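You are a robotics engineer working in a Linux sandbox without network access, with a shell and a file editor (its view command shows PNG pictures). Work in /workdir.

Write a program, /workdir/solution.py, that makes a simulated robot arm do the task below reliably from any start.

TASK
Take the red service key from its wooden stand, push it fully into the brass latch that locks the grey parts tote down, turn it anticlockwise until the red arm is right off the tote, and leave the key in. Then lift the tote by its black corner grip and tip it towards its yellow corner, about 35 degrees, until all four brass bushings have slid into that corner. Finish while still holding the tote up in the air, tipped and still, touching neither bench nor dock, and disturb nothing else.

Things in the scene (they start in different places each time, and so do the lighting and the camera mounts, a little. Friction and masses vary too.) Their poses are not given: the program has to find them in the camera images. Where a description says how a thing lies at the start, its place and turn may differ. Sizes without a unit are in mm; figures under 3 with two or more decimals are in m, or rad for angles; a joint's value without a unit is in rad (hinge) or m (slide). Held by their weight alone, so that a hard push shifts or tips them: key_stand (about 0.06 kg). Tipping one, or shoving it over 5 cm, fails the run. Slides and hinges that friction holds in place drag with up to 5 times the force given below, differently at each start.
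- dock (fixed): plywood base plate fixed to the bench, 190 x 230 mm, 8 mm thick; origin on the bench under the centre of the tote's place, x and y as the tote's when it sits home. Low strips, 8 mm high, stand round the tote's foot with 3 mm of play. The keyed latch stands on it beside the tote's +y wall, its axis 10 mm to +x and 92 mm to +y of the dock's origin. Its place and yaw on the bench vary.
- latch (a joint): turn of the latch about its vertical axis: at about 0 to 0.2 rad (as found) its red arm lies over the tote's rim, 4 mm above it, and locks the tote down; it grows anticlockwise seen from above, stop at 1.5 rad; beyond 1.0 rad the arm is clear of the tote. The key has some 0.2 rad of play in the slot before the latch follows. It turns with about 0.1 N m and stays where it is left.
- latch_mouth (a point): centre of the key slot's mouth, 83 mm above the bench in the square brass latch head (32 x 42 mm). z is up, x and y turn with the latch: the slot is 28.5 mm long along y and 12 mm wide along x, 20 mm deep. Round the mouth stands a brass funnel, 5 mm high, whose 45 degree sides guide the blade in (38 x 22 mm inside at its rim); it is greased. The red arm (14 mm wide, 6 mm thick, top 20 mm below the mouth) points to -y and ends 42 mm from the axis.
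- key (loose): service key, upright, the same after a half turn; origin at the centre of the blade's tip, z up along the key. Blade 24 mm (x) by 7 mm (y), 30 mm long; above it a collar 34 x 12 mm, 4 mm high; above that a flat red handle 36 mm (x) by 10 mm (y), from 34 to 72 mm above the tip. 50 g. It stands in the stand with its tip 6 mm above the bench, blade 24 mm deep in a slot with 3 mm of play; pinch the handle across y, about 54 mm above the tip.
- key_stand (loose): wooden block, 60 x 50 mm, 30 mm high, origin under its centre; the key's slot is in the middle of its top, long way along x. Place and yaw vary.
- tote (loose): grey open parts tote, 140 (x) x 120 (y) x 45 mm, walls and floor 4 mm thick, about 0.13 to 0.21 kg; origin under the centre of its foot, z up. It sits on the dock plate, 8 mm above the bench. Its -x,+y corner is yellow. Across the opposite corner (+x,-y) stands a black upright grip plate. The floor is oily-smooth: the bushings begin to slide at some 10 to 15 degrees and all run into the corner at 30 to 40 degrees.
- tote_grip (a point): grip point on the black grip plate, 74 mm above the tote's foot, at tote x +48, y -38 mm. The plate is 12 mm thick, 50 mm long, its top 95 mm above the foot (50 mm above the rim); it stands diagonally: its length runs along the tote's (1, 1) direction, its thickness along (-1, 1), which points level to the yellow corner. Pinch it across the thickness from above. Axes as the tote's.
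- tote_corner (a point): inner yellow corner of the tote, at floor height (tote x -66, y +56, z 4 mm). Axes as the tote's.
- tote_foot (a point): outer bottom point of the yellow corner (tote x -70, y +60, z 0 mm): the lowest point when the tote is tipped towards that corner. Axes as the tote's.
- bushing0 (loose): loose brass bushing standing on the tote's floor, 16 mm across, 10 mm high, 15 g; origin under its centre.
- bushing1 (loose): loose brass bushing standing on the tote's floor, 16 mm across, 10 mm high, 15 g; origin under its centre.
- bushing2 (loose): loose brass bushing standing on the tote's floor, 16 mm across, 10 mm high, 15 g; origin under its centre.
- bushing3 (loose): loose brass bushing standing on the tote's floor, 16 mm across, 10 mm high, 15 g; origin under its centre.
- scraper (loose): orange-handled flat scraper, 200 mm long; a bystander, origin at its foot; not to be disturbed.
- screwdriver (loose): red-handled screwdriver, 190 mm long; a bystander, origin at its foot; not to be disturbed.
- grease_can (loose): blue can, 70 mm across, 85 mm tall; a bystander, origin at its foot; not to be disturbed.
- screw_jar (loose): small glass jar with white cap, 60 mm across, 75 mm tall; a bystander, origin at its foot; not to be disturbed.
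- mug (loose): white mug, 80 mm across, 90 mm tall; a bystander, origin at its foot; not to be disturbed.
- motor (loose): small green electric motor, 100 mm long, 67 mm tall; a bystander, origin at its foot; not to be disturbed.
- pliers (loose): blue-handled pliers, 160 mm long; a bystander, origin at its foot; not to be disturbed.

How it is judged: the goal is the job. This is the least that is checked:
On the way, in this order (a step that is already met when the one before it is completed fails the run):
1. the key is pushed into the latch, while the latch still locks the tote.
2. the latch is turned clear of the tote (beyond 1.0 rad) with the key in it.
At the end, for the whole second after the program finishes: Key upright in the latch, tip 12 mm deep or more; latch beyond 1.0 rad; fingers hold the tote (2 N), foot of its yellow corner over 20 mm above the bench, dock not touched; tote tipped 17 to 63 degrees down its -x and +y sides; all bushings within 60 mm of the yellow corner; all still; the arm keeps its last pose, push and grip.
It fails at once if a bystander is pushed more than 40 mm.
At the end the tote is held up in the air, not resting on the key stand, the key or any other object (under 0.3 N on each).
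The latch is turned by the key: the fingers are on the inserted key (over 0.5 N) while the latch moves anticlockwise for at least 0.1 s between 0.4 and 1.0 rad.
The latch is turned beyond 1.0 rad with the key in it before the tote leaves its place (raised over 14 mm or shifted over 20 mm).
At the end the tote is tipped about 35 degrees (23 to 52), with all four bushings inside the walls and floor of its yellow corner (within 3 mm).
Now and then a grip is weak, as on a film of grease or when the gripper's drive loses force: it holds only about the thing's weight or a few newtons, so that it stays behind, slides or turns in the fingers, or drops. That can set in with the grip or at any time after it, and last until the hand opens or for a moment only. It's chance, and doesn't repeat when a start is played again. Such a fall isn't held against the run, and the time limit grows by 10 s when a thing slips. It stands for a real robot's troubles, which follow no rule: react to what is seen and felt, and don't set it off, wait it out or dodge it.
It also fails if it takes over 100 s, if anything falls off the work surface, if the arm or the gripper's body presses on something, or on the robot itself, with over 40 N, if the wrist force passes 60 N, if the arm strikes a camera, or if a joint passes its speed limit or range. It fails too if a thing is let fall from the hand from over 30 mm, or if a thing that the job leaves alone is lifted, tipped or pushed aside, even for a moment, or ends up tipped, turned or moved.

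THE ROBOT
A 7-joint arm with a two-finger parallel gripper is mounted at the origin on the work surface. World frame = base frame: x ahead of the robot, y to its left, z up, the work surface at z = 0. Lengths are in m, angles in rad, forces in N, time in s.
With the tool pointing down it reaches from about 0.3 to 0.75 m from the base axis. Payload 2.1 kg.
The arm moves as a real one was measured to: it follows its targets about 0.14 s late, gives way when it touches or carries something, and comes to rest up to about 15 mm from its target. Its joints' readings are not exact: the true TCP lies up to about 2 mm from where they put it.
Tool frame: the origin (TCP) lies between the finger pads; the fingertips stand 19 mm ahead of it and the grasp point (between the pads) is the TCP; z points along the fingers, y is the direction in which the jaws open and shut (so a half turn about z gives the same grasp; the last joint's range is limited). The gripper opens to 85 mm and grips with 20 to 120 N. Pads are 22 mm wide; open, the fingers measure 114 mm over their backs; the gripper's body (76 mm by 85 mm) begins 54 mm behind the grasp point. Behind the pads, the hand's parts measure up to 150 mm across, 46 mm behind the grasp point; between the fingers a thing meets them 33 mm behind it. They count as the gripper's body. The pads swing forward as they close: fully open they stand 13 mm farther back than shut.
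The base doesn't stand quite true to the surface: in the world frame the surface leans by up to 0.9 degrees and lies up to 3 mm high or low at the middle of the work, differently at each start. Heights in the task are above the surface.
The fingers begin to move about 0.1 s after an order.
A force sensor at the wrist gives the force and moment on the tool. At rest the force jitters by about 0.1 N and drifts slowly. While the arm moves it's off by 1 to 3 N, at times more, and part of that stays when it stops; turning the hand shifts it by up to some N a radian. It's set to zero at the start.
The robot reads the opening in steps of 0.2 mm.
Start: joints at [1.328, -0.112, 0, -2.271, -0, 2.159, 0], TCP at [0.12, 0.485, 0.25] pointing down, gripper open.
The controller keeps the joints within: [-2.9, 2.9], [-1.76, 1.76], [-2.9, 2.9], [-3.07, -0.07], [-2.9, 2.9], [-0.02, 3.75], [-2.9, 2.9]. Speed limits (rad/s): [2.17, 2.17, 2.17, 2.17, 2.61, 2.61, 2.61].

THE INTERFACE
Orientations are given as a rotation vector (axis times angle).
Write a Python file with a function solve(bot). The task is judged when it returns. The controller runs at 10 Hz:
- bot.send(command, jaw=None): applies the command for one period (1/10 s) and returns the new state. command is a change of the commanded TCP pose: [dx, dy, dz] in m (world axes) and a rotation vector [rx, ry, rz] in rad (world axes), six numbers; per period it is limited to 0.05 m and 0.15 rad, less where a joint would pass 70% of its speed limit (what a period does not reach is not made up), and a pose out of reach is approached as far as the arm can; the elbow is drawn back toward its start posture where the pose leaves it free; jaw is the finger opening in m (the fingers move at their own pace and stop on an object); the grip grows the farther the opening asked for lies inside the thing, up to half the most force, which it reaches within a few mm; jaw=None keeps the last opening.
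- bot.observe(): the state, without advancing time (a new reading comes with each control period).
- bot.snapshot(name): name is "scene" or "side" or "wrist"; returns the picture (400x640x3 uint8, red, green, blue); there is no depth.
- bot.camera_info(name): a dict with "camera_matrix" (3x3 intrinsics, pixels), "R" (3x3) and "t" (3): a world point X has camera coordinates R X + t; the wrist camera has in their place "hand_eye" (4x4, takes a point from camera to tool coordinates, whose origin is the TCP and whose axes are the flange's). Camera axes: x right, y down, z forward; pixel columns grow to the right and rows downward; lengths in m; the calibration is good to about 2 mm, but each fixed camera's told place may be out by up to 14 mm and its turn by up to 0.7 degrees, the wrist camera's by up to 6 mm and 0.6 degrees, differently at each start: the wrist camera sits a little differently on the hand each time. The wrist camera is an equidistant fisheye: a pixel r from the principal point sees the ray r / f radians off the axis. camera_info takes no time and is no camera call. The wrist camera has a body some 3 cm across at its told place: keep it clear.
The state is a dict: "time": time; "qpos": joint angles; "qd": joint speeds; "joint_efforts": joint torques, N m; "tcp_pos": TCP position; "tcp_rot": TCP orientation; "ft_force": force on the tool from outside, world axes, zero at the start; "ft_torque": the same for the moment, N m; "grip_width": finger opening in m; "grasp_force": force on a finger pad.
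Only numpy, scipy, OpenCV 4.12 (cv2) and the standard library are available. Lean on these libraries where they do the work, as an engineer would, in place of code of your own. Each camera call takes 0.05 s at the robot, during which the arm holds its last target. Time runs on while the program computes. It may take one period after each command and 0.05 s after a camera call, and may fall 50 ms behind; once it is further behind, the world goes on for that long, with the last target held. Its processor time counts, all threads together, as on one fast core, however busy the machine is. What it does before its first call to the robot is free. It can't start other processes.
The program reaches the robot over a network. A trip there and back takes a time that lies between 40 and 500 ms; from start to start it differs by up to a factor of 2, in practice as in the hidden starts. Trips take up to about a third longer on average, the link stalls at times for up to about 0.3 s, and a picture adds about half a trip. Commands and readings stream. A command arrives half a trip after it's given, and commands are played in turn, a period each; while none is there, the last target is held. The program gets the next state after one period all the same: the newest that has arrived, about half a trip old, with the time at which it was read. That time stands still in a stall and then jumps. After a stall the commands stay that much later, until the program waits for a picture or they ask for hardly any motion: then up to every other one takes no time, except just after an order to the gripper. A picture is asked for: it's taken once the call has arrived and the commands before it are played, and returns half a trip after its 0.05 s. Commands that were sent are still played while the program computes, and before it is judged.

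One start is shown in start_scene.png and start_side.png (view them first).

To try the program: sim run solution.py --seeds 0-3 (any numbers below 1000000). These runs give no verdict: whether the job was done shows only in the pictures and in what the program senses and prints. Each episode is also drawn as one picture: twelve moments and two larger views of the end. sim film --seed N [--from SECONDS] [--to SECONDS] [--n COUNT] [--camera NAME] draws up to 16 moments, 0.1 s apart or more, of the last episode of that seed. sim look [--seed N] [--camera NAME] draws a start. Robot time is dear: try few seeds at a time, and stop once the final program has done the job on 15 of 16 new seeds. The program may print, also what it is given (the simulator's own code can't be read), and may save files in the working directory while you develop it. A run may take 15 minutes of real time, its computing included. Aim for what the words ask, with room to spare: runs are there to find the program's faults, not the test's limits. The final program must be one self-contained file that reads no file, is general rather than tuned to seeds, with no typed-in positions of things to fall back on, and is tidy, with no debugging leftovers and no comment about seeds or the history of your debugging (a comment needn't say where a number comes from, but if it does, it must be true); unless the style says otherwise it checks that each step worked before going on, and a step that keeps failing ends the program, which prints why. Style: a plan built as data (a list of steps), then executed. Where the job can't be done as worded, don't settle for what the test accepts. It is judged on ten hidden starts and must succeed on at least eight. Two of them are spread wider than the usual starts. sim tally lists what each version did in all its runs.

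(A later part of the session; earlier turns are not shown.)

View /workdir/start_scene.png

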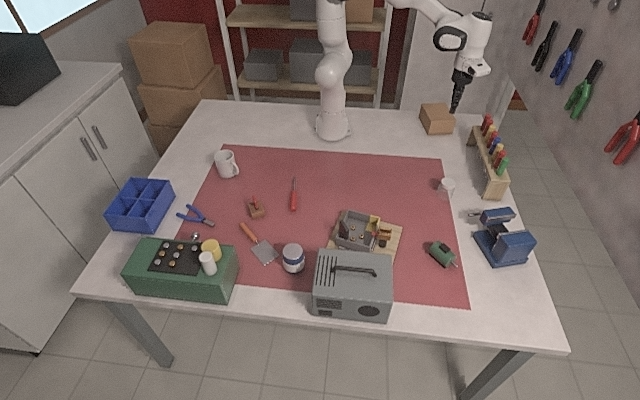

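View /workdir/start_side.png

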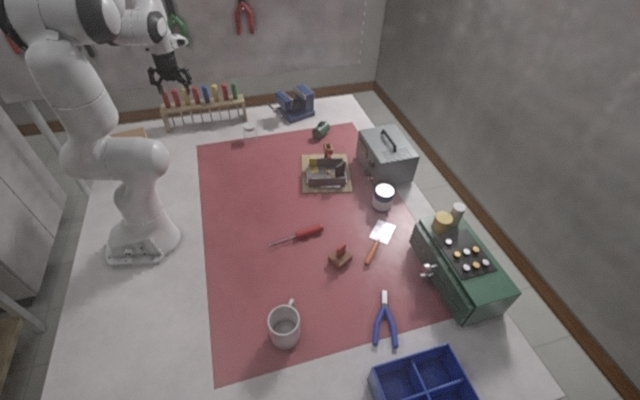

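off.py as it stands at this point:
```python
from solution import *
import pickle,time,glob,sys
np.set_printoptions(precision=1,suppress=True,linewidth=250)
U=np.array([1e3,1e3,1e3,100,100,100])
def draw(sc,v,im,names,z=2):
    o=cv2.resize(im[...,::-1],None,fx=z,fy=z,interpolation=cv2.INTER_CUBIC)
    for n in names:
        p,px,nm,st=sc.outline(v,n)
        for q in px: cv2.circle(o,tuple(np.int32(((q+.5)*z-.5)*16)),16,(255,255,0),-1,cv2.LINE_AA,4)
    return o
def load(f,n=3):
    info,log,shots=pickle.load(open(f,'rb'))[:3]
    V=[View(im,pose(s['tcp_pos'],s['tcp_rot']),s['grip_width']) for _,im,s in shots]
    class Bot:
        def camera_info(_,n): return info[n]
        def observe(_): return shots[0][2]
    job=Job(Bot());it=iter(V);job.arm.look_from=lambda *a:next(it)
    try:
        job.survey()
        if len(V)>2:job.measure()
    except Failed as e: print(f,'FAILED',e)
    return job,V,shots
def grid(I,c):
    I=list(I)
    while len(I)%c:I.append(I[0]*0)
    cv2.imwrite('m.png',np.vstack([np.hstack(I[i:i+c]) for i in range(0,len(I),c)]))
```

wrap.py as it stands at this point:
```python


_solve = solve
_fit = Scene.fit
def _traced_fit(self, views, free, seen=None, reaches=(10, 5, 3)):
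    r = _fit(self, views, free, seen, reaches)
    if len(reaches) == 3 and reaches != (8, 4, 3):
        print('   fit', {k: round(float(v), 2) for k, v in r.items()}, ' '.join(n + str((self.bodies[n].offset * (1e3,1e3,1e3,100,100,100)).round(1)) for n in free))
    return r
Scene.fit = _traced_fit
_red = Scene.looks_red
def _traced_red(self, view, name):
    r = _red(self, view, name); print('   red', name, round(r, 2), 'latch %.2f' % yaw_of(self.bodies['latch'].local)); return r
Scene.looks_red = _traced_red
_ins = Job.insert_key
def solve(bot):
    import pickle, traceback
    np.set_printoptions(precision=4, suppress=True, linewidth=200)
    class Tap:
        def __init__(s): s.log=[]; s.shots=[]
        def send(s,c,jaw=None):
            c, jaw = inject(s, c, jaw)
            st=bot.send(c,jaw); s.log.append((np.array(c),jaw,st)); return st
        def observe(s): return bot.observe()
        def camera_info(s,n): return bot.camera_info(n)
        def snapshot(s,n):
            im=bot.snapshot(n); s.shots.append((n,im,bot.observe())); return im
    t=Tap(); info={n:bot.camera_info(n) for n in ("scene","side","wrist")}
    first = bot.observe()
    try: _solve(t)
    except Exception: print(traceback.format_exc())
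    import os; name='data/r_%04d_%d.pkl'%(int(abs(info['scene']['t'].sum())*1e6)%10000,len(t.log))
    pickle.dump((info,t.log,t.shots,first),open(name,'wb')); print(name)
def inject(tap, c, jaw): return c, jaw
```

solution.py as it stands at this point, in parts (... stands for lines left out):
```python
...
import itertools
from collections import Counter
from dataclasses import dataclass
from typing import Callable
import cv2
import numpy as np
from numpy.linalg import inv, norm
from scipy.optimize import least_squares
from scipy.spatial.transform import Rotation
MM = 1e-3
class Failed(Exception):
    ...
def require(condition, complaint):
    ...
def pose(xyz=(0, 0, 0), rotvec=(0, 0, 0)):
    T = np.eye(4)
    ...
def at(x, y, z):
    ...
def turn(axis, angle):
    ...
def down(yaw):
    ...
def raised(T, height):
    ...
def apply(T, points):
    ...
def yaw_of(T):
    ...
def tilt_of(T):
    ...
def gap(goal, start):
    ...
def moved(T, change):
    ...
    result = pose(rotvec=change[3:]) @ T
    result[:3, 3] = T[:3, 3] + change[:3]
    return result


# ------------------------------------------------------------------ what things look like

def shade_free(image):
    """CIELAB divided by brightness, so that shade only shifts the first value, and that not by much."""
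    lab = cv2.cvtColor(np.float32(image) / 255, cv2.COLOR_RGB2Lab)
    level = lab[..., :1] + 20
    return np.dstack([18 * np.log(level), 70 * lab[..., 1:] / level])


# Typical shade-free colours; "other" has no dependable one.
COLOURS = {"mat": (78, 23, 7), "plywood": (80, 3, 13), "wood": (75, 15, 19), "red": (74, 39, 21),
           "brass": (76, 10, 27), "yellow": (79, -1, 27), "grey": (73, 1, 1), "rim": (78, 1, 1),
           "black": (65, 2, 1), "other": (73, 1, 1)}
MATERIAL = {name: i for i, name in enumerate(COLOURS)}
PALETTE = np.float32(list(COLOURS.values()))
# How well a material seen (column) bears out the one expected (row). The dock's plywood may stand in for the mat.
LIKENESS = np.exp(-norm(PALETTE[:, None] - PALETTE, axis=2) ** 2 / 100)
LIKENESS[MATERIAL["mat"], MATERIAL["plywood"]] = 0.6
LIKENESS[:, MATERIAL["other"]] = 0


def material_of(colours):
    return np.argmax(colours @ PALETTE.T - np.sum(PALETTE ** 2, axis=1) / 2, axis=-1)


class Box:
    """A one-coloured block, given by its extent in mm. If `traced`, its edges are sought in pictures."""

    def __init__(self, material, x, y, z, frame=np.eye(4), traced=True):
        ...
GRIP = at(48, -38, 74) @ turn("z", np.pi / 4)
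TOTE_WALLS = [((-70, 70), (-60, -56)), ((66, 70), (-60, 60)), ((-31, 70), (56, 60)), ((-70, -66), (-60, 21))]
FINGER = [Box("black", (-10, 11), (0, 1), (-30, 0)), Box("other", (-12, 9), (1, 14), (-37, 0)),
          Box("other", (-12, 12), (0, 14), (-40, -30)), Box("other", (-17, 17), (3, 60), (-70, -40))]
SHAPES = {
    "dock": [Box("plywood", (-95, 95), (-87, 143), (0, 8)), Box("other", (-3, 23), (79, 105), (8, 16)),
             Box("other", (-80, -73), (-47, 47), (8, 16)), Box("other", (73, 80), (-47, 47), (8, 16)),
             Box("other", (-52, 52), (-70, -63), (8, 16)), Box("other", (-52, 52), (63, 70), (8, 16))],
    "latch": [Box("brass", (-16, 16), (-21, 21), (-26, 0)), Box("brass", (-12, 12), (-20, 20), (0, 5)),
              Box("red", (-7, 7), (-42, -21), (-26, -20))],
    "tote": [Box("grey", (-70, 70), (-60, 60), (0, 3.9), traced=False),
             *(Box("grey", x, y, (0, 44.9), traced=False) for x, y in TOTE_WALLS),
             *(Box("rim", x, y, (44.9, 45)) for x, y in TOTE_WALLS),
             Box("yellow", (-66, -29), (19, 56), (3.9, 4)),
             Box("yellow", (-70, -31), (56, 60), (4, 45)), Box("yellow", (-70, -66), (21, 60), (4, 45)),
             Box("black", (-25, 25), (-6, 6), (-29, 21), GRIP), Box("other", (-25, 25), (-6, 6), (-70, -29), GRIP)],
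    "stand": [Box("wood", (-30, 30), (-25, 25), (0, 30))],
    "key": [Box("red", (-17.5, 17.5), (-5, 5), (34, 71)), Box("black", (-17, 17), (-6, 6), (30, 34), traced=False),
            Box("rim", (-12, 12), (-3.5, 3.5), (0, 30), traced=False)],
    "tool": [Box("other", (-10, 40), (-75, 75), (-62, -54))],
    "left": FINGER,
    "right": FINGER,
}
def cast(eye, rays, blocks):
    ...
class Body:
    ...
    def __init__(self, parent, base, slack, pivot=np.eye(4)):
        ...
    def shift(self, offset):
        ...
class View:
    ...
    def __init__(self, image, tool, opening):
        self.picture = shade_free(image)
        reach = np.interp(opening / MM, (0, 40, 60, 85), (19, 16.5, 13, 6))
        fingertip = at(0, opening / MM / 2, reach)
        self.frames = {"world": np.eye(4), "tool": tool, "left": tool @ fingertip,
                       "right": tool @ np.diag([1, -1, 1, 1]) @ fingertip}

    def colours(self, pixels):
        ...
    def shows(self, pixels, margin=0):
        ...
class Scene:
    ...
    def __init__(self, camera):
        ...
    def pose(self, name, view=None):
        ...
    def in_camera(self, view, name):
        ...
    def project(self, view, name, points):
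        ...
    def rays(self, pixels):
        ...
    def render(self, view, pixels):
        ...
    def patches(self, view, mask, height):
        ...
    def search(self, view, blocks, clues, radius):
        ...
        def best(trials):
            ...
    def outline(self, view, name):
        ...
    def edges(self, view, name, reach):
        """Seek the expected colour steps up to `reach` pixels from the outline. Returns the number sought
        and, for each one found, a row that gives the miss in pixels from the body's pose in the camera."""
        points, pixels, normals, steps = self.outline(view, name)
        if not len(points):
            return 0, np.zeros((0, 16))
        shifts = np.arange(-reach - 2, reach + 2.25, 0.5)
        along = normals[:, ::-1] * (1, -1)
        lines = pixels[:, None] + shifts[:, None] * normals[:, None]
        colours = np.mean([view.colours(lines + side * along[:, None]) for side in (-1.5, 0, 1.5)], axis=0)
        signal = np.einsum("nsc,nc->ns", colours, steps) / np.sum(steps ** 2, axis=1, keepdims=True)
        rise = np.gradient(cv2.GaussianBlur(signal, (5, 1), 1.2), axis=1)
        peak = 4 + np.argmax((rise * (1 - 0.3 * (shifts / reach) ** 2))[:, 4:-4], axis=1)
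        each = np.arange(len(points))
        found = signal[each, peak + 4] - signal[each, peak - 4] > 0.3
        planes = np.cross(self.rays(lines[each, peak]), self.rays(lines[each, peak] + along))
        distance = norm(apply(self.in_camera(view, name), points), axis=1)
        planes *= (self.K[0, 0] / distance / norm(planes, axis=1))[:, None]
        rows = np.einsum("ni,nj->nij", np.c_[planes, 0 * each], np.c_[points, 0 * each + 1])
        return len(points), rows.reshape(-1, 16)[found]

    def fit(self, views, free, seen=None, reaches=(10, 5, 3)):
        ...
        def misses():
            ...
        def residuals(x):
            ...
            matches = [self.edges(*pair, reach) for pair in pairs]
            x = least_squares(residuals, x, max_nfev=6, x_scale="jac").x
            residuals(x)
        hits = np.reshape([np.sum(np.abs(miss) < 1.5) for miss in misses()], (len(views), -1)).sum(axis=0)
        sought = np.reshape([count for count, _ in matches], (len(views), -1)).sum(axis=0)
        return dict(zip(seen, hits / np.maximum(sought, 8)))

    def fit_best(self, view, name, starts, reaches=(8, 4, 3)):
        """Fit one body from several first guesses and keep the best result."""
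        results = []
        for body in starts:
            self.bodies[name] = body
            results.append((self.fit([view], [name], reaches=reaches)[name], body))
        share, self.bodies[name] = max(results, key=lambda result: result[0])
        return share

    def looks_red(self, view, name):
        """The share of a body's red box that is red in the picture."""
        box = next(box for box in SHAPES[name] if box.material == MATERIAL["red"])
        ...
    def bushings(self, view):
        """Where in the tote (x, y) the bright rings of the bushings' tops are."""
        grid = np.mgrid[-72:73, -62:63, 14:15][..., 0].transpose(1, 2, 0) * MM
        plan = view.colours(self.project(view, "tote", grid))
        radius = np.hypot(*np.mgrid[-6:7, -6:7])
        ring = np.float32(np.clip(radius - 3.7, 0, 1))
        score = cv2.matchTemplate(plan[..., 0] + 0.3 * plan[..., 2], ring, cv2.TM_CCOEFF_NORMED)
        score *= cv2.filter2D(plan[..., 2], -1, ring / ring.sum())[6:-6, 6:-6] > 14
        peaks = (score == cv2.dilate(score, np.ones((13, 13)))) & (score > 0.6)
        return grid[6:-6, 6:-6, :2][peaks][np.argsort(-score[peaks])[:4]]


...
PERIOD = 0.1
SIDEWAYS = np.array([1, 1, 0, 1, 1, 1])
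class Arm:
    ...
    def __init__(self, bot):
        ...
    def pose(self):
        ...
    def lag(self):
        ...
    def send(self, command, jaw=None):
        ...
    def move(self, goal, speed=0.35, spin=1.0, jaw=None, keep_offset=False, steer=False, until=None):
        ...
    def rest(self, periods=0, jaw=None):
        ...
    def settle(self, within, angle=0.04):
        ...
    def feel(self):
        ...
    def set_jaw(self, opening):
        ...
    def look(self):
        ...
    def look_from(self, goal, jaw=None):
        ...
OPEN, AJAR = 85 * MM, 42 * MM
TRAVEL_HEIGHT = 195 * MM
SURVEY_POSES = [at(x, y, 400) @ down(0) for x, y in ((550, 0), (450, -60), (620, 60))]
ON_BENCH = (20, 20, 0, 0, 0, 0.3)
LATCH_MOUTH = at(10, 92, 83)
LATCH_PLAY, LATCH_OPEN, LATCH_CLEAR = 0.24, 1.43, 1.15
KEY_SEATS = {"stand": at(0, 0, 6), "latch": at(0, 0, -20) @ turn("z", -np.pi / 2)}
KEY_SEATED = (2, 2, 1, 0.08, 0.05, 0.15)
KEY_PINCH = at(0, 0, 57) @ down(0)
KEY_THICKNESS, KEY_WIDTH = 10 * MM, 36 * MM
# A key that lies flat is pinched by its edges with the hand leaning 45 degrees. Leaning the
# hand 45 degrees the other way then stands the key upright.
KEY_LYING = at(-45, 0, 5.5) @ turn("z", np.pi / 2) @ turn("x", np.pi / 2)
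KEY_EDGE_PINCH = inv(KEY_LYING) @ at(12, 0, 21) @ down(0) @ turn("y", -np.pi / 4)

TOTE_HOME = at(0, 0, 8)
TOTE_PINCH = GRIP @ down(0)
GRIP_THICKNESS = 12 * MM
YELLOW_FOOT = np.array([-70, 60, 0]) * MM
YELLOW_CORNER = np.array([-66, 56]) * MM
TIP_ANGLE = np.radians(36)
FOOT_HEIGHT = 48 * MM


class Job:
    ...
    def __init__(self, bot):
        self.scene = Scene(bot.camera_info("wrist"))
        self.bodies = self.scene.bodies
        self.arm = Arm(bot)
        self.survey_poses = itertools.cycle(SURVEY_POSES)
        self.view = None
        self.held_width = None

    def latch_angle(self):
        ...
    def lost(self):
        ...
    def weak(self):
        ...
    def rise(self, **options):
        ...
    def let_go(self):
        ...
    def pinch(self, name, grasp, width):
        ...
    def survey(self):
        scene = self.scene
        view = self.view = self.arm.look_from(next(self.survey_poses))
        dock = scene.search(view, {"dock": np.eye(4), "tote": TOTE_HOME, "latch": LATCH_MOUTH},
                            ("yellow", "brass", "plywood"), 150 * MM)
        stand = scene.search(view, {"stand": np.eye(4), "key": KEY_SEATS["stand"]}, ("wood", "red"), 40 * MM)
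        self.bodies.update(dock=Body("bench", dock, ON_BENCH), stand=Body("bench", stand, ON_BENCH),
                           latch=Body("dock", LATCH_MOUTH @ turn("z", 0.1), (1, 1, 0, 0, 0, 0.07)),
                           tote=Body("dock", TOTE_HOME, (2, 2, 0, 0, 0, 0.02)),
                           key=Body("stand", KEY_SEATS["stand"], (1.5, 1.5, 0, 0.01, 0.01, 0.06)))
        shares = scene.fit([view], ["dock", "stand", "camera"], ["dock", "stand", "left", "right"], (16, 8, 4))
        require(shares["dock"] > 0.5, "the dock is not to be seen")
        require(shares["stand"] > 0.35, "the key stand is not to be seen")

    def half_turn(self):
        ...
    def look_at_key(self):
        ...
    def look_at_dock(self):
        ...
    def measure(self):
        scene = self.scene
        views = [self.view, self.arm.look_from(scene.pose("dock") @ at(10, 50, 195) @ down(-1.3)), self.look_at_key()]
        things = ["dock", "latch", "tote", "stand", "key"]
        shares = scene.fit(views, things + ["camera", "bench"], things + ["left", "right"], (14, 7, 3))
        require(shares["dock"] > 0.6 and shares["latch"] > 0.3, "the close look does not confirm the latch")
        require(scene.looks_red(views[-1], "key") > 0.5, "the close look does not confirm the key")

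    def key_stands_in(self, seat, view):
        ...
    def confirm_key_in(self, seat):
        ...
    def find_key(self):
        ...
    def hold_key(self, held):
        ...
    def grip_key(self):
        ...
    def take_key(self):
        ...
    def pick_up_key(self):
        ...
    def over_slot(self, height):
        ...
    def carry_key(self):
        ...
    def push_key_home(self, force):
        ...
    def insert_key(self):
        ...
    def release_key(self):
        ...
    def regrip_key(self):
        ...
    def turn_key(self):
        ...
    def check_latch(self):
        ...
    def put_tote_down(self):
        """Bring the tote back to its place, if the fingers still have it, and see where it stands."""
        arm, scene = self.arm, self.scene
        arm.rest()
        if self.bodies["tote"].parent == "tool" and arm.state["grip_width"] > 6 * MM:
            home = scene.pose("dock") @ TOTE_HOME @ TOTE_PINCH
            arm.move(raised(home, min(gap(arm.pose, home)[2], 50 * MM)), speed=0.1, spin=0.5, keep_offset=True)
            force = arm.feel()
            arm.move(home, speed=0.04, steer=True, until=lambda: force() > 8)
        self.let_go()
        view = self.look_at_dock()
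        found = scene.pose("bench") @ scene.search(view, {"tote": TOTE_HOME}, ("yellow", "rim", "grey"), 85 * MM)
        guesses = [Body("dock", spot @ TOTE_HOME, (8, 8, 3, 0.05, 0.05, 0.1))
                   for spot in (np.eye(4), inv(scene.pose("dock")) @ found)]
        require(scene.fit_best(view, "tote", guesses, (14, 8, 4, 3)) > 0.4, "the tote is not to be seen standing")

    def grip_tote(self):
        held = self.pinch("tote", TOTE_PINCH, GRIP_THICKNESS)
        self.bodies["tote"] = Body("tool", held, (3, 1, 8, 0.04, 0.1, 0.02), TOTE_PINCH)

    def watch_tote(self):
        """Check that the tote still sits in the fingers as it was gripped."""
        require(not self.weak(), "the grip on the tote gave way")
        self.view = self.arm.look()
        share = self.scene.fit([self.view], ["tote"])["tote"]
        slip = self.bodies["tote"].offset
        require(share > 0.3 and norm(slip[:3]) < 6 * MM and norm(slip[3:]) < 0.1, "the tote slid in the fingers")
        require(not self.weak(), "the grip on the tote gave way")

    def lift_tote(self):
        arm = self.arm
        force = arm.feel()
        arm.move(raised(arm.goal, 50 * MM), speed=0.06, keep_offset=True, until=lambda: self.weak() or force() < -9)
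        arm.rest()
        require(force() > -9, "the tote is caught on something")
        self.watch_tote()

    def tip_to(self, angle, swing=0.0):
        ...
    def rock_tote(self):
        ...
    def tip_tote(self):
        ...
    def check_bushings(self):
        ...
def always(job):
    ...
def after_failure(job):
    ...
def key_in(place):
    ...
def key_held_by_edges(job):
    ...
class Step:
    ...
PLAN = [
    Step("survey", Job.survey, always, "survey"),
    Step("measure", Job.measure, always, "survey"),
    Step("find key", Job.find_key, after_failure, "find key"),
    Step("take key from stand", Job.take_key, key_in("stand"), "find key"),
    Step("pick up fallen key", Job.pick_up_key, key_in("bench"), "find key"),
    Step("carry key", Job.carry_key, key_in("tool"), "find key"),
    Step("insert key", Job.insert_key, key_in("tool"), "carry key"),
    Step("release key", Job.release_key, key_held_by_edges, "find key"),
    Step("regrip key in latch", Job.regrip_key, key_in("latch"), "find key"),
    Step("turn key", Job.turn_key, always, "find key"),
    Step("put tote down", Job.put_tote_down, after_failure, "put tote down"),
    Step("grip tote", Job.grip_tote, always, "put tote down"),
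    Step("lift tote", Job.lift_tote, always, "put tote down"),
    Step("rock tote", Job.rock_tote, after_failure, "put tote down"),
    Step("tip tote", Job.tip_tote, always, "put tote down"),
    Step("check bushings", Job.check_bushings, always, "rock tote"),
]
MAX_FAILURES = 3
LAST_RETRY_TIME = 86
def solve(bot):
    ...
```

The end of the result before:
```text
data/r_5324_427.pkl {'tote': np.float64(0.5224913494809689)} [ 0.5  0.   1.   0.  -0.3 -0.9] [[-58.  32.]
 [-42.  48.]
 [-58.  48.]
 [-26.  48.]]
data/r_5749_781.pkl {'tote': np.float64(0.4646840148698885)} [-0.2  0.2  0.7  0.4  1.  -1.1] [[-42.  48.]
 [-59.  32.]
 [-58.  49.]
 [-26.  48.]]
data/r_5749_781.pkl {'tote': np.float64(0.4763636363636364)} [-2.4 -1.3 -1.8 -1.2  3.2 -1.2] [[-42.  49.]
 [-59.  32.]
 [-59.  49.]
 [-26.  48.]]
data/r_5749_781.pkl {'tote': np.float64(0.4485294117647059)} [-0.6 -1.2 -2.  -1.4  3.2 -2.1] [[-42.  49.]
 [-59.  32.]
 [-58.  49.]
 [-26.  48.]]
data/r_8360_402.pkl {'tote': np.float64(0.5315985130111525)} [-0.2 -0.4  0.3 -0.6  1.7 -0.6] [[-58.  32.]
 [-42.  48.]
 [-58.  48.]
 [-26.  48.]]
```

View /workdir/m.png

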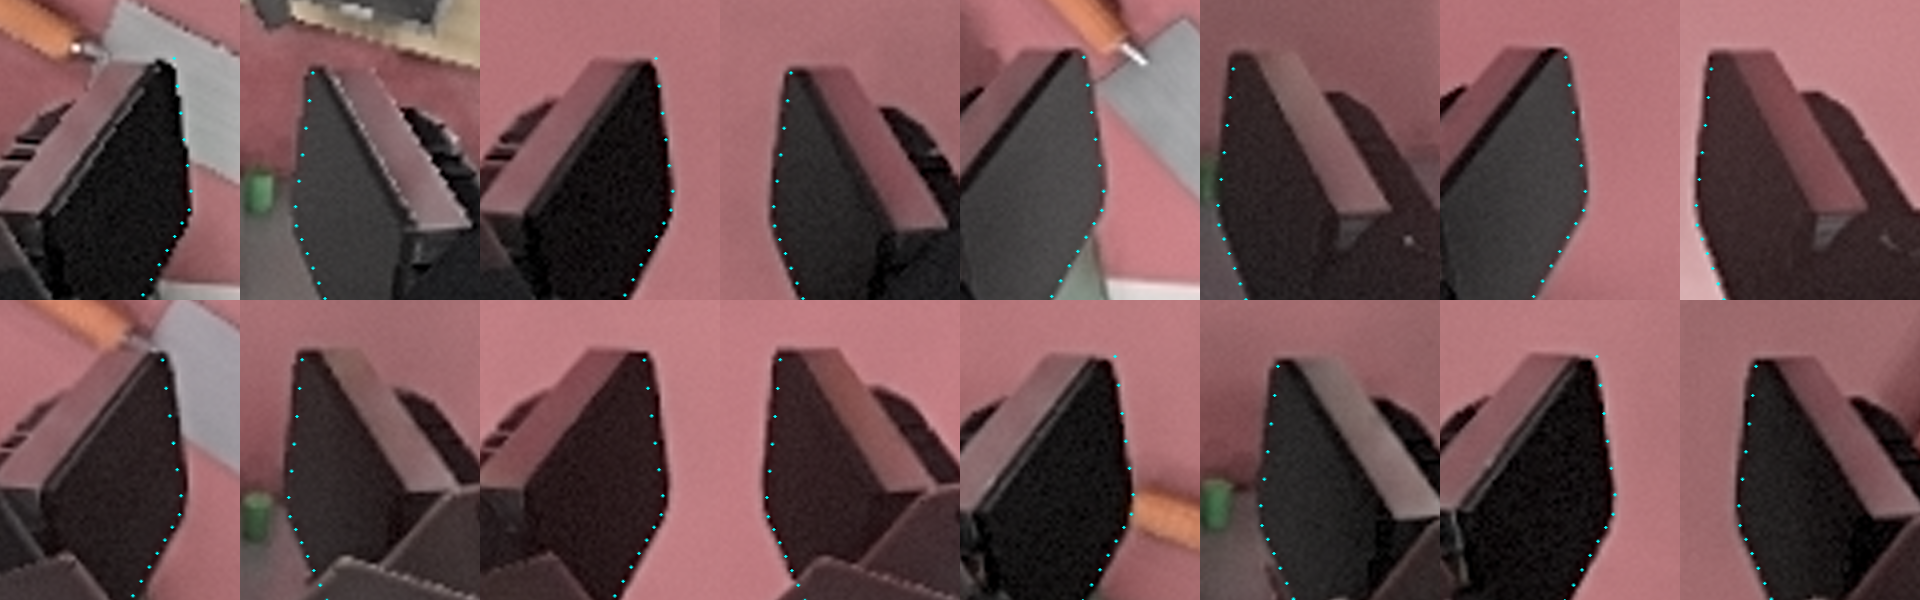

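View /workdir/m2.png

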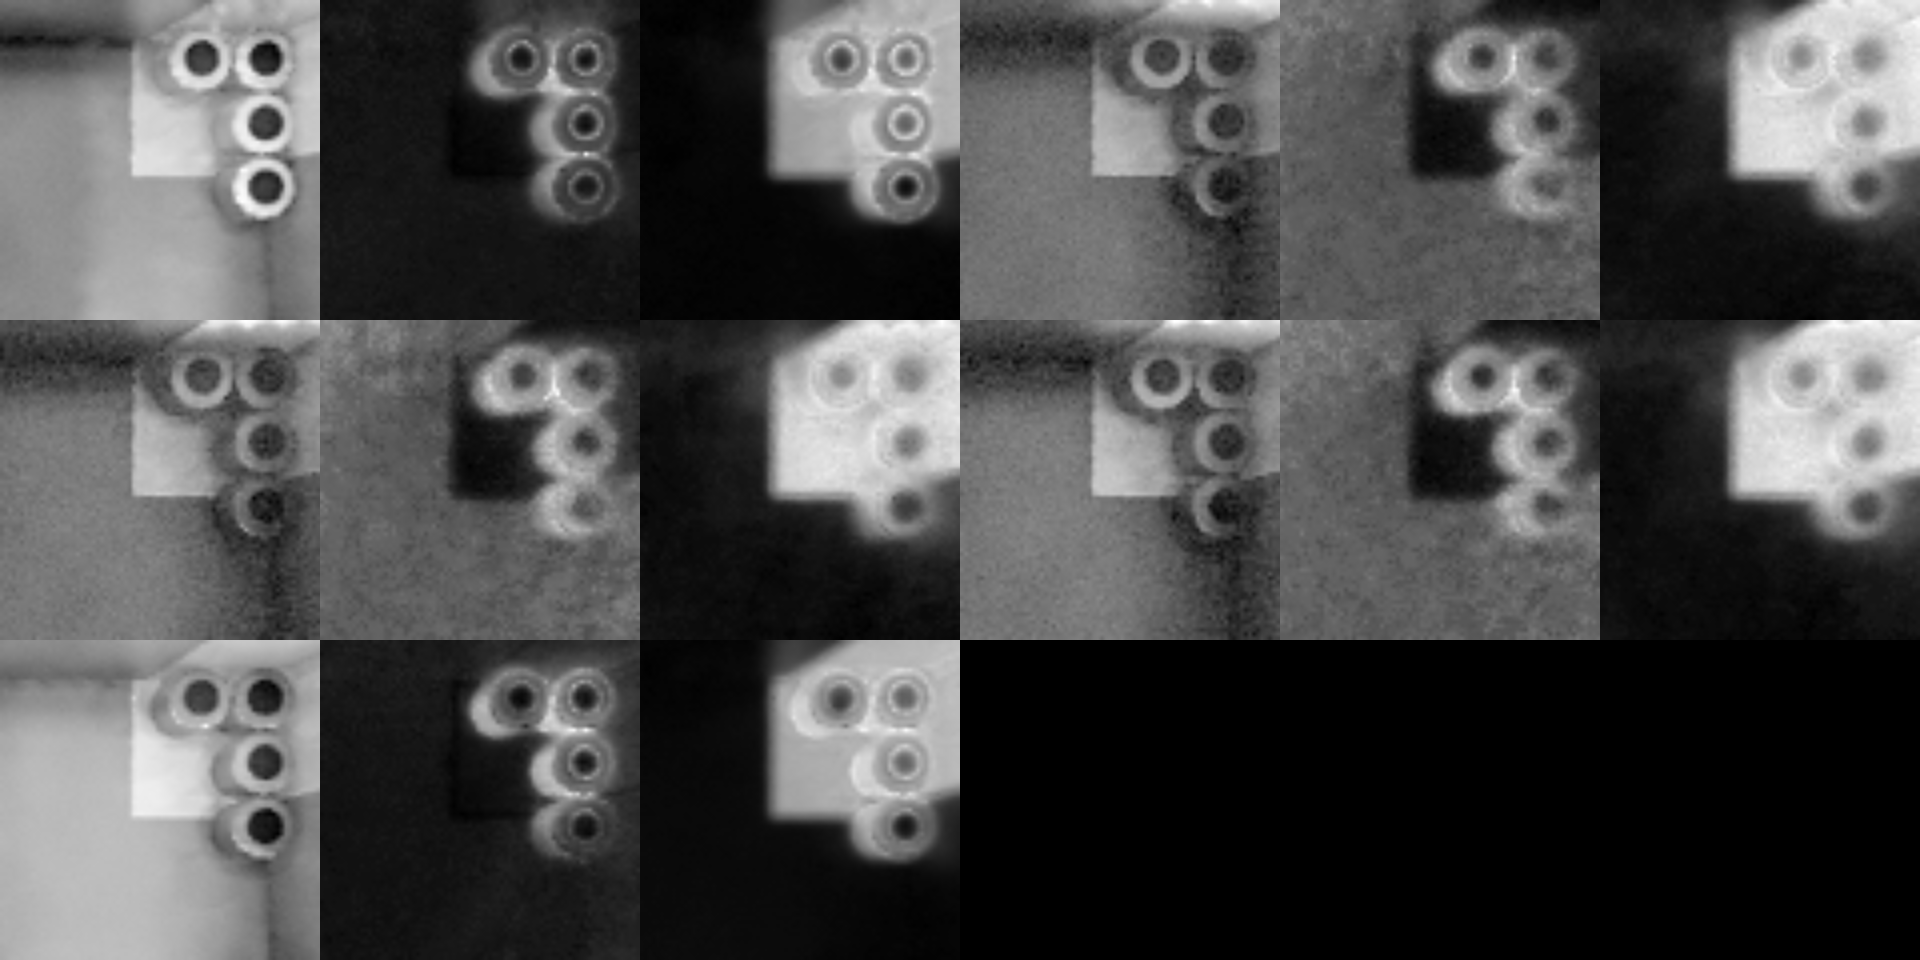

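```bash
cd /workdir; python3 - <<'E'
s=open('solution.py').read()
i=s.index('def shade_free');j=s.index('# Typical shade-free')
s=s[:i]+'''def shade_free(lab):
    """CIELAB divided by brightness, so that shade only shifts the first value, and that not by much."""
    level = lab[..., :1] + 20
    return np.concatenate([18 * np.log(level), 70 * lab[..., 1:] / level], axis=-1)


'''+s[j:]
s=s.replace("self.picture = shade_free(image)","self.picture = cv2.cvtColor(np.float32(image) / 255, cv2.COLOR_RGB2Lab)")
s=s.replace('''def material_of(colours):
    return np.argmax(colours @ PALETTE.T''','''def material_of(lab):
    return np.argmax(shade_free(lab) @ PALETTE.T''')
s=s.replace('np.einsum("nsc,nc->ns", colours, steps)','np.einsum("nsc,nc->ns", shade_free(colours), steps)')
s=s.replace('''        found = signal[each, peak + 4] - signal[each, peak - 4] > 0.3
''','''        found = signal[each, peak + 4] - signal[each, peak - 4] > 0.3
        # Shade-free colours pull an edge towards its dark side; the plain ones show just where it is.
        sharpness = norm(np.gradient(colours, axis=1), axis=2)
        peak = np.argmax(sharpness * np.exp(-(shifts - shifts[peak, None]) ** 2 / 6), axis=1)
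''')
s=s.replace('plan = view.colours(self.project(view, "tote", grid))','plan = shade_free(view.colours(self.project(view, "tote", grid)))')
s=s.replace('''    def fit_best(self, view, name, starts, reaches=(8, 4, 3)):
        """Fit one body from several first guesses and keep the best result."""
        results = []
        for body in starts:
            self.bodies[name] = body
            results.append((self.fit([view], [name], reaches=reaches)[name], body))
''','''    def fit_best(self, view, name, guesses, seen=None, reaches=(8, 4, 3)):
        """Fit one body from several first guesses and keep the best result. Returns its mean share."""
        results = []
        for body in guesses:
            self.bodies[name] = body
            results.append((np.mean(list(self.fit([view], [name], seen, reaches).values())), body))
''').replace('scene.fit_best(view, "tote", guesses, (14, 8, 4, 3))','scene.fit_best(view, "tote", guesses, reaches=(14, 8, 4, 3))')
s=s.replace('''        shares = scene.fit([view], ["dock", "stand", "camera"], ["dock", "stand", "left", "right"], (16, 8, 4))
        require(shares["dock"] > 0.5, "the dock is not to be seen")
        require(shares["stand"] > 0.35, "the key stand is not to be seen")
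''','''        shares = scene.fit([view], ["dock", "camera"], ["dock", "left", "right"], (16, 8, 4))
        require(shares["dock"] > 0.5, "the dock is not to be seen")
        guesses = [Body("bench", stand @ turn("z", yaw), ON_BENCH) for yaw in np.arange(6) * np.pi / 6]
        share = scene.fit_best(view, "stand", guesses, ["stand", "key"], (12, 8, 4, 3))
        require(share > 0.55, "the key stand is not to be seen")
''')
s=s.replace('''        require(scene.looks_red(views[-1], "key") > 0.5, "the close look does not confirm the key")''','''        require(shares["stand"] > 0.6 and shares["key"] > 0.4, "the close look does not confirm the key")''')
s=s.replace('''share = self.scene.fit([self.view], ["tote"])["tote"]''','''share = self.scene.fit([self.view], ["tote"], reaches=(4, 3, 3))["tote"]''')
open('solution.py','w').write(s)
E
cat > t6.py <<'E'
from off import *
import solution
_fit=Scene.fit;last=[]
def tf(self,*a,**k):
    r=_fit(self,*a,**k);last.append({k:round(float(v),2) for k,v in r.items()});return r
Scene.fit=tf
for f in sorted(glob.glob('data/sv_*'))+sorted(glob.glob('data/r_*')):
    last.clear();job,V,shots=load(f);sc=job.scene;B=sc.bodies
    print(f,'%.0f'%(np.degrees(yaw_of(sc.pose('stand')))%180),[round((l['stand']+l['key'])/2,2) for l in last[1:7]],last[-1] if len(V)>2 else '',B['camera'].offset*U,B['bench'].offset*U,B['latch'].offset*U)
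    for v,(n,im,s) in zip(V,shots):
        if s['grasp_force']>20 and 0.0105<s['grip_width']<0.014 and s['time']<50:
            out=[]
            for d in (np.eye(4),at(0,0,8),at(0,0,16),at(0,0,25),turn('x',.1),turn('x',-.1),turn('y',.15),turn('y',-.15)):
                B['tote']=Body('tool',d@inv(TOTE_PINCH),(3, 1, 8, 0.04, 0.1, 0.02), TOTE_PINCH)
                a=sc.fit([v],['tote'],reaches=(4,3,3))['tote'];o=B['tote'].offset
                out.append('%.2f/%.1f/%.2f'%(a,norm(o[:3])*1e3,norm(o[3:])))
            print('    ',out)
E
python3 t6.py
```

```text
data/sv_0094.pkl 166 [0.97, 0.96, 0.25, 0.27, 0.23, 0.97]  [-0.9  4.8 -0.5 -0.4 -0.1 -0.1] [0. 0. 0. 0. 0. 0.] [0. 0. 0. 0. 0. 0.]
data/sv_0516.pkl 155 [0.85, 0.55, 0.46, 0.35, 0.8, 0.92]  [ 3.7 -1.9 -3.  -0.1  0.3  0.1] [0. 0. 0. 0. 0. 0.] [0. 0. 0. 0. 0. 0.]
data/sv_0879.pkl 11 [0.89, 0.23, 0.22, 0.27, 0.9, 0.89]  [-1.8  0.8 -0.5 -0.3  0.1  0.1] [0. 0. 0. 0. 0. 0.] [0. 0. 0. 0. 0. 0.]
data/sv_3947.pkl 49 [0.99, 0.34, 0.33, 0.31, 1.0, 1.0]  [-1.6 -0.4  4.3 -0.   0.2  0.2] [0. 0. 0. 0. 0. 0.] [0. 0. 0. 0. 0. 0.]
data/sv_5324.pkl 159 [0.33, 0.36, 0.27, 0.85, 0.88, 0.88]  [-0.2 -3.1 -1.4  0.1 -0.1 -0. ] [0. 0. 0. 0. 0. 0.] [0. 0. 0. 0. 0. 0.]
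data/sv_5749.pkl 7 [0.91, 0.21, 0.27, 0.18, 0.97, 0.94]  [ 3.5 -0.7 -1.2 -0.1  0.4  0.1] [0. 0. 0. 0. 0. 0.] [0. 0. 0. 0. 0. 0.]
data/sv_6541.pkl 156 [0.68, 0.52, 0.46, 0.73, 0.95, 0.96]  [ 2.4  0.2  2.6  0.2 -0.2 -0.1] [0. 0. 0. 0. 0. 0.] [0. 0. 0. 0. 0. 0.]
data/sv_8360.pkl 12 [0.93, 0.24, 0.32, 0.24, 0.95, 0.95]  [-0.4  0.8  2.4  0.   0.6  0.2] [0. 0. 0. 0. 0. 0.] [0. 0. 0. 0. 0. 0.]
data/sv_9768.pkl 175 [0.96, 0.21, 0.23, 0.18, 0.95, 0.96]  [ 2.4 -0.8  1.  -0.   0.2 -0.1] [0. 0. 0. 0. 0. 0.] [0. 0. 0. 0. 0. 0.]
data/r_5324_427.pkl 159 [0.94, 0.27, 0.3, 0.23, 0.95, 0.96] {'dock': 0.88, 'latch': 0.88, 'tote': 0.59, 'stand': 0.95, 'key': 0.67, 'left': 0.81, 'right': 0.67} [ 0.2 -3.1 -1.5  0.2 -0.7 -1.3] [ 0.   0.  -2.3  1.3  0.3  0. ] [ 0.3 -0.2  0.   0.   0.   8.8]
     ['0.63/1.3/0.02', '0.27/4.6/0.07', '0.29/1.0/0.07', '0.16/8.4/0.05', '0.17/8.0/0.05', '0.37/1.5/0.09', '0.17/3.8/0.01', '0.63/1.2/0.14']
     ['0.55/1.3/0.02', '0.52/5.6/0.02', '0.30/1.3/0.08', '0.23/12.8/0.08', '0.25/4.8/0.04', '0.16/2.8/0.01', '0.24/5.4/0.05', '0.41/3.4/0.13']
data/r_5749_781.pkl 7 [0.96, 0.94, 0.4, 0.21, 0.22, 0.93] {'dock': 0.92, 'latch': 0.77, 'tote': 0.76, 'stand': 0.9, 'key': 0.68, 'left': 0.81, 'right': 0.15} [ 4.7 -2.1  0.7  0.4 -0.2 -0.7] [ 0.   0.  -2.2  0.   1.7  0. ] [-0.1  0.3  0.   0.   0.  -7.5]
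     ['0.59/1.5/0.02', '0.58/6.9/0.03', '0.37/3.5/0.08', '0.14/11.6/0.09', '0.39/1.5/0.06', '0.09/4.6/0.05', '0.44/1.1/0.13', '0.58/1.6/0.16']
     ['0.47/0.8/0.02', '0.40/5.9/0.05', '0.29/6.1/0.08', '0.20/4.8/0.10', '0.26/2.4/0.03', '0.16/2.5/0.03', '0.23/3.1/0.04', '0.47/6.6/0.16']
data/r_7105_737.pkl 160 [0.47, 0.46, 0.47, 0.79, 0.84, 0.8] {'dock': 0.88, 'latch': 0.75, 'tote': 0.73, 'stand': 0.82, 'key': 0.79, 'left': 0.69, 'right': 0.44} [ 0.8  3.5 -3.3  0.5 -0.2  0.2] [0.  0.  1.  0.2 1.8 0. ] [-0.1 -0.2  0.   0.   0.   9.4]
data/r_8360_402.pkl 13 [0.81, 0.33, 0.27, 0.34, 0.78, 0.8] {'dock': 0.86, 'latch': 0.76, 'tote': 0.7, 'stand': 0.84, 'key': 0.75, 'left': 0.77, 'right': 0.81} [-0.2  1.   2.5  0.3 -0.  -0.8] [ 0.   0.  -4.3  0.6  0.4  0. ] [-0.8 -0.   0.   0.   0.  -4.7]
     ['0.62/0.5/0.01', '0.63/7.8/0.02', '0.38/10.0/0.06', '0.14/4.8/0.02', '0.35/3.4/0.07', '0.60/0.8/0.11', '0.60/0.9/0.14', '0.63/0.4/0.15']
     ['0.57/0.7/0.02', '0.58/7.4/0.02', '0.30/0.7/0.09', '0.14/4.6/0.06', '0.23/5.6/0.03', '0.13/2.8/0.04', '0.22/3.0/0.04', '0.44/4.1/0.15']
```

```bash
cd /workdir; python3 - <<'E'
s=open('solution.py').read()
s=s.replace('"black": (65, 2, 1)','"black": (65, 7, 3)')
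i=s.index('    def grip_tote(');j=s.index('    def lift_tote')
s=s[:i]+'''    def grip_tote(self):
        self.gripped = self.pinch("tote", TOTE_PINCH, GRIP_THICKNESS)
        self.bodies["tote"] = Body("tool", self.gripped, TOTE_HELD, TOTE_PINCH)

    def watch_tote(self):
        """Check that the tote still sits in the fingers as it was gripped, and has not slid or sagged."""
        require(not self.weak(), "the grip on the tote gave way")
        self.view = self.arm.look()
        guesses = [Body("tool", at(0, 0, slide) @ turn("x", -sag) @ self.gripped, TOTE_HELD, TOTE_PINCH)
                   for slide, sag in ((0, 0), (9, 0), (18, 0), (27, 0), (0, 0.1), (12, 0.1))]
        share = self.scene.fit_best(self.view, "tote", guesses, reaches=(4, 3, 3))
        slip = gap(self.bodies["tote"].local @ TOTE_PINCH, self.gripped @ TOTE_PINCH)
        require(share > 0.3 and norm(slip[:3]) < 6 * MM and norm(slip[3:]) < 0.1, "the tote slid in the fingers")
        require(not self.weak(), "the grip on the tote gave way")

'''+s[j:]
s=s.replace("GRIP_THICKNESS = 12 * MM","TOTE_HELD = (3, 1, 6, 0.04, 0.1, 0.02)\nGRIP_THICKNESS = 12 * MM")
s=s.replace("        self.held_width = None\n","        self.held_width = None\n        self.gripped = None\n")
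open('solution.py','w').write(s)
w=open('wrap.py').read()
w=w.replace("    if len(reaches) == 3 and reaches != (8, 4, 3):","    if not QUIET:").replace("_solve = solve","""_solve = solve
QUIET = []
_best = Scene.fit_best
def _traced_best(self, view, name, *a, **k):
    QUIET.append(1); r = _best(self, view, name, *a, **k); QUIET.pop()
    L = self.bodies[name].local
    if self.bodies[name].parent == 'tool': L = L @ (KEY_PINCH if name == 'key' else TOTE_PINCH)
    print('   best', name, round(r, 2), (gap(L, np.eye(4)) * (1e3,1e3,1e3,100,100,100)).round(1)); return r
Scene.fit_best = _traced_best
_push = Job.push_key_home
def _traced_push(self, force):
    try: _push(self, force)
    finally: print('   push', round(force(), 1), (gap(self.arm.pose, self.over_slot(0)) * (1e3,1e3,1e3,100,100,100)).round(1))
Job.push_key_home = _traced_push""")
open('wrap.py','w').write(w)
E
cat solution.py wrap.py > dev.py; sim run dev.py --seeds 4-7;  sim run dev.py --seeds 1
```

```text
seed 4: ran (59.39 s, 1.2 s of it while the program computed)
  peaks (forces smoothed over 0.04 s; joint_speed as a share of its limit): {'wrist_N': 13.98, 'joint_speed': 0.57}
  printed:
       fit {'dock': 1.0, 'left': 0.56, 'right': 0.62} dock[ 1.4  1.1  0.   0.   0.  -0.7] camera[ 0.2  2.7 -2.9 -0.2  0.1  0.1]
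       best stand 0.85 [  39.6 -262.6   -0.     0.     0.   -34.6]
      4.6 s  survey: done
       fit {'dock': 0.91, 'latch': 0.69, 'tote': 0.7, 'stand': 0.82, 'key': 0.72, 'left': 0.77, 'right': 0.67} dock[-1.  -1.5  0.   0.   0.  -0.6] latch[0.1 0.2 0.  0.  0.  9. ] tote[-0.4  0.5  0.   0.   0.  -0.1] stand[ 10.  -12.3   0.    0.    0.    9. ] key[-0.7 -0.1  0.  -0.7 -0.2 -6.7] camera[ 0.6  3.5 -3.2  0.5 -0.2 -0.2] bench[0.  0.  0.6 0.4 1.4 0. ]
     12.3 s  measure: done
     18.3 s  take key from stand: done
     19.2 s  carry key: FAILED, the key fell
       fit {'key': 0.64, 'stand': 1.0} key[ -0.1  -0.3   0.   -1.   -0.2 -10.8] stand[  9.5 -12.2   0.    0.    0.    9.2]
       red key 0.99 latch 0.19
     22.5 s  find key: done
     28.6 s  take key from stand: done
       best key 0.38 [ 0.8  0.  -0.8 -0.   0.1  0. ]
     33.0 s  carry key: done
       push 7.5 [ 1.8  0.3 -2.   0.  -0.7  0.3]
     37.1 s  insert key: done
       best latch 0.36 [ 10.6  92.1  83.    0.    0.  139.9]
       fit {'tote': 0.79} tote[ 1.1 -0.3  0.   0.   0.  -0.3]
       fit {'key': 0.5} key[-0.5 -0.1 -0.2  1.  -0.3  8.6]
       red key 0.58 latch 1.40
     45.2 s  turn key: done
     49.8 s  grip tote: done
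       best tote 0.65 [ 0.3  0.1  2.3  1.5 -0.2 -0.6]
     52.5 s  lift tote: done
       best tote 0.56 [ 0.1 -0.4  3.1  1.6  0.3 -0.5]
    tote tipped 36 degrees, its foot 47 mm above the bench
     57.8 s  tip tote: done
    bushings at [12. 27. 27. 42.] mm from the yellow corner
     57.8 s  check bushings: done
    The job is done.
    data/r_7105_514.pkl
seed 5: ran (50.32 s, 1.17 s of it while the program computed)
  peaks (forces smoothed over 0.04 s; joint_speed as a share of its limit): {'wrist_N': 13.75, 'joint_speed': 0.59}
  printed:
       fit {'dock': 1.0, 'left': 0.69, 'right': 0.69} dock[10.   1.1  0.   0.   0.  -2.6] camera[-0.9  4.8 -0.3 -0.4  0.  -0.1]
       best stand 0.98 [-128.8 -226.2    0.     0.     0.   -25.9]
      4.5 s  survey: done
       fit {'dock': 0.87, 'latch': 0.89, 'tote': 0.66, 'stand': 1.0, 'key': 0.77, 'left': 0.83, 'right': 0.75} dock[ 7.1 -2.   0.   0.   0.  -1.6] latch[-0.3 -0.3  0.   0.   0.  -1.4] tote[-1.9 -0.1  0.   0.   0.  -0.3] stand[ 15.2 -17.8   0.    0.    0.   50. ] key[-0.3  0.3  0.  -0.5  0.  -4.7] camera[-0.8  5.5 -0.6  0.2 -0.4 -1.2] bench[ 0.   0.  -2.3  1.8  0.9  0. ]
     13.0 s  measure: done
     19.5 s  take key from stand: done
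       best key 0.38 [ 0.3  0.   3.3 -0.  -0.4  0. ]
     23.9 s  carry key: done
       push 9.2 [ 3.7  1.3 -1.5 -0.2  0.3 -1. ]
     28.1 s  insert key: done
       best latch 0.85 [ 10.4  91.6  83.    0.    0.  142. ]
       fit {'tote': 0.73} tote[ 0.  -0.5  0.   0.   0.  -0.3]
       fit {'key': 0.64} key[ 2.1  1.  -0.4  0.1 -0.9  9.1]
       red key 0.9 latch 1.42
     36.1 s  turn key: done
     40.7 s  grip tote: done
       best tote 0.74 [ 2.1  0.9  0.7  1.6 -0.9 -0.7]
     43.4 s  lift tote: done
       best tote 0.41 [ 1.3 -0.1  1.1  1.2  0.5 -0.5]
    tote tipped 36 degrees, its foot 46 mm above the bench
     48.6 s  tip tote: done
    bushings at [13. 27. 27. 42.] mm from the yellow corner
     48.6 s  check bushings: done
    The job is done.
    data/r_0094_432.pkl
seed 6: ran (47.25 s, 1.3 s of it while the program computed)
  peaks (forces smoothed over 0.04 s; joint_speed as a share of its limit): {'wrist_N': 13.99, 'joint_speed': 0.5}
  printed:
       fit {'dock': 1.0, 'left': 0.62, 'right': 0.88} dock[ 4.4 -2.9  0.   0.   0.   4.4] camera[-1.6 -0.3  4.1  0.   0.2  0.1]
       best stand 0.99 [ 132.  -223.5    0.     0.     0.    82.5]
      4.5 s  survey: done
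       fit {'dock': 0.94, 'latch': 0.77, 'tote': 0.67, 'stand': 0.97, 'key': 0.78, 'left': 0.9, 'right': 0.92} dock[ 1.8 -7.5  0.   0.   0.   4.9] latch[ 0.6 -0.6  0.   0.   0.  -8.1] tote[0.9 0.  0.  0.  0.  0.1] stand[  1.3 -18.9   0.    0.    0.   22. ] key[-0.4  0.1  0.  -0.5  0.1 -5.4] camera[-1.4 -0.5  4.8  0.3 -0.2 -0.6] bench[0.  0.  0.1 0.2 1.2 0. ]
     12.1 s  measure: done
     17.8 s  take key from stand: done
       best key 0.61 [-0.6  0.   2.3 -0.  -0.4  0. ]
     22.3 s  carry key: done
       push 6.9 [ 4.   1.6 -1.9 -0.2 -0.1  0.2]
     26.4 s  insert key: done
       best latch 0.45 [ 11.3  91.5  83.    0.    0.  144.5]
       fit {'tote': 0.87} tote[ 2.8 -0.4  0.   0.   0.   0.4]
       fit {'key': 0.84} key[ 2.3  1.3 -0.5  1.2 -1.4  6. ]
       red key 0.98 latch 1.44
     34.1 s  turn key: done
     38.4 s  grip tote: done
       best tote 0.64 [ 1.1  0.5 -0.1  0.9 -0.4 -0.9]
     40.7 s  lift tote: done
       best tote 0.66 [ 0.5 -0.4  2.4  1.5  0.4 -0.4]
    tote tipped 36 degrees, its foot 46 mm above the bench
     45.7 s  tip tote: done
    bushings at [12. 26. 27. 42.] mm from the yellow corner
     45.7 s  check bushings: done
    The job is done.
    data/r_3947_411.pkl
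seed 7: ran (46.86 s, 1.33 s of it while the program computed)
  peaks (forces smoothed over 0.04 s; joint_speed as a share of its limit): {'wrist_N': 13.61, 'joint_speed': 0.53}
  printed:
       fit {'dock': 1.0, 'left': 1.0, 'right': 0.56} dock[ 3.  -2.2  0.   0.   0.   1.1] camera[ 2.7  0.2  2.4  0.3 -0.4 -0.1]
       best stand 0.91 [ -39.  -235.1    0.     0.     0.   274.3]
      4.4 s  survey: done
       fit {'dock': 0.87, 'latch': 0.86, 'tote': 0.64, 'stand': 0.88, 'key': 0.85, 'left': 1.0, 'right': 0.73} dock[ 1.5 -6.   0.   0.   0.   1.1] latch[ 0.  -1.   0.   0.   0.   9.1] tote[-1.   0.6  0.   0.   0.  -0.5] stand[  6.9  11.5   0.    0.    0.  -65.6] key[ 0.7 -0.2  0.   0.3  0.4 -4.9] camera[ 3.3  0.8  2.   0.8 -0.8 -0. ] bench[ 0.   0.  -0.3  1.4  0.2  0. ]
     11.8 s  measure: done
     17.3 s  take key from stand: done
       best key 0.54 [ 0.7  0.   1.8 -0.   0.5  0. ]
     21.3 s  carry key: done
       push 9.5 [ 3.7  2.1 -0.4  0.1  0.1 -0.6]
     25.4 s  insert key: done
       best latch 0.52 [ 10.9  90.9  83.    0.    0.  145.2]
       fit {'tote': 0.81} tote[ 0.8 -0.2  0.   0.   0.  -0.1]
       fit {'key': 0.84} key[-0.4  0.9 -0.2 -0.2 -0.7  4.2]
       red key 0.89 latch 1.45
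     32.4 s  turn key: done
     38.1 s  grip tote: done
       best tote 0.65 [-0.7 -0.6  2.3  1.3  1.1 -0.1]
     40.4 s  lift tote: done
       best tote 0.54 [-0.  -0.5  1.4  0.8  0.4 -0.5]
    tote tipped 36 degrees, its foot 49 mm above the bench
     45.1 s  tip tote: done
    bushings at [20. 22. 35. 51.] mm from the yellow corner
     45.1 s  check bushings: done
    The job is done.
    data/r_6541_411.pkl
seed 4 drawn, picture: /workdir/pics/film_24_4.png
seed 5 drawn, picture: /workdir/pics/film_24_5.png
seed 6 drawn, picture: /workdir/pics/film_24_6.png
seed 7 drawn, picture: /workdir/pics/film_24_7.png
4 run
seed 1: ran (48.04 s, 1.23 s of it while the program computed)
  peaks (forces smoothed over 0.04 s; joint_speed as a share of its limit): {'wrist_N': 15.54, 'joint_speed': 0.57}
  printed:
       fit {'dock': 1.0, 'left': 0.56, 'right': 0.25} dock[4.7 6.9 0.  0.  0.  1.5] camera[ 3.9 -1.  -0.1  0.   0.5  0. ]
       best stand 0.96 [  -2.1 -237.1    0.    -0.    -0.  -301. ]
      4.4 s  survey: done
       fit {'dock': 0.92, 'latch': 0.79, 'tote': 0.77, 'stand': 0.87, 'key': 0.77, 'left': 0.81, 'right': 0.23} dock[1.3 4.5 0.  0.  0.  2. ] latch[-0.1  0.2  0.   0.   0.  -6.8] tote[-1.   0.1  0.   0.   0.  -0.2] stand[2.3 3.2 0.  0.  0.  9.9] key[ 0.8  0.3  0.   0.7  0.1 -5.8] camera[ 4.6 -2.1  0.7  0.4 -0.2 -0.7] bench[ 0.   0.  -2.4 -0.   1.7  0. ]
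     11.5 s  measure: done
     17.6 s  take key from stand: done
       best key 0.6 [ 0.4  0.   2.   0.  -0.5 -0. ]
     21.9 s  carry key: done
       push 10.4 [ 3.6  1.2 -2.1 -0.3  0.6 -0.2]
     25.9 s  insert key: done
       best latch 0.77 [ 10.5  91.6  83.    0.    0.  139.7]
       fit {'tote': 0.74} tote[ 0.3 -1.4  0.   0.   0.  -0.1]
       fit {'key': 0.42} key[ 1.8  0.5 -0.4  1.2  0.4  9.7]
       red key 0.64 latch 1.40
     33.7 s  turn key: done
     38.3 s  grip tote: done
       best tote 0.61 [-1.   0.1  0.3  1.2  1.  -0.7]
     40.9 s  lift tote: done
       best tote 0.48 [-0.6  0.3  0.2  1.5  1.  -1.1]
    tote tipped 36 degrees, its foot 48 mm above the bench
     46.4 s  tip tote: done
    bushings at [12. 26. 27. 42.] mm from the yellow corner
     46.4 s  check bushings: done
    The job is done.
    data/r_5749_412.pkl
seed 1 drawn, picture: /workdir/pics/film_25_1.png
1 run
```

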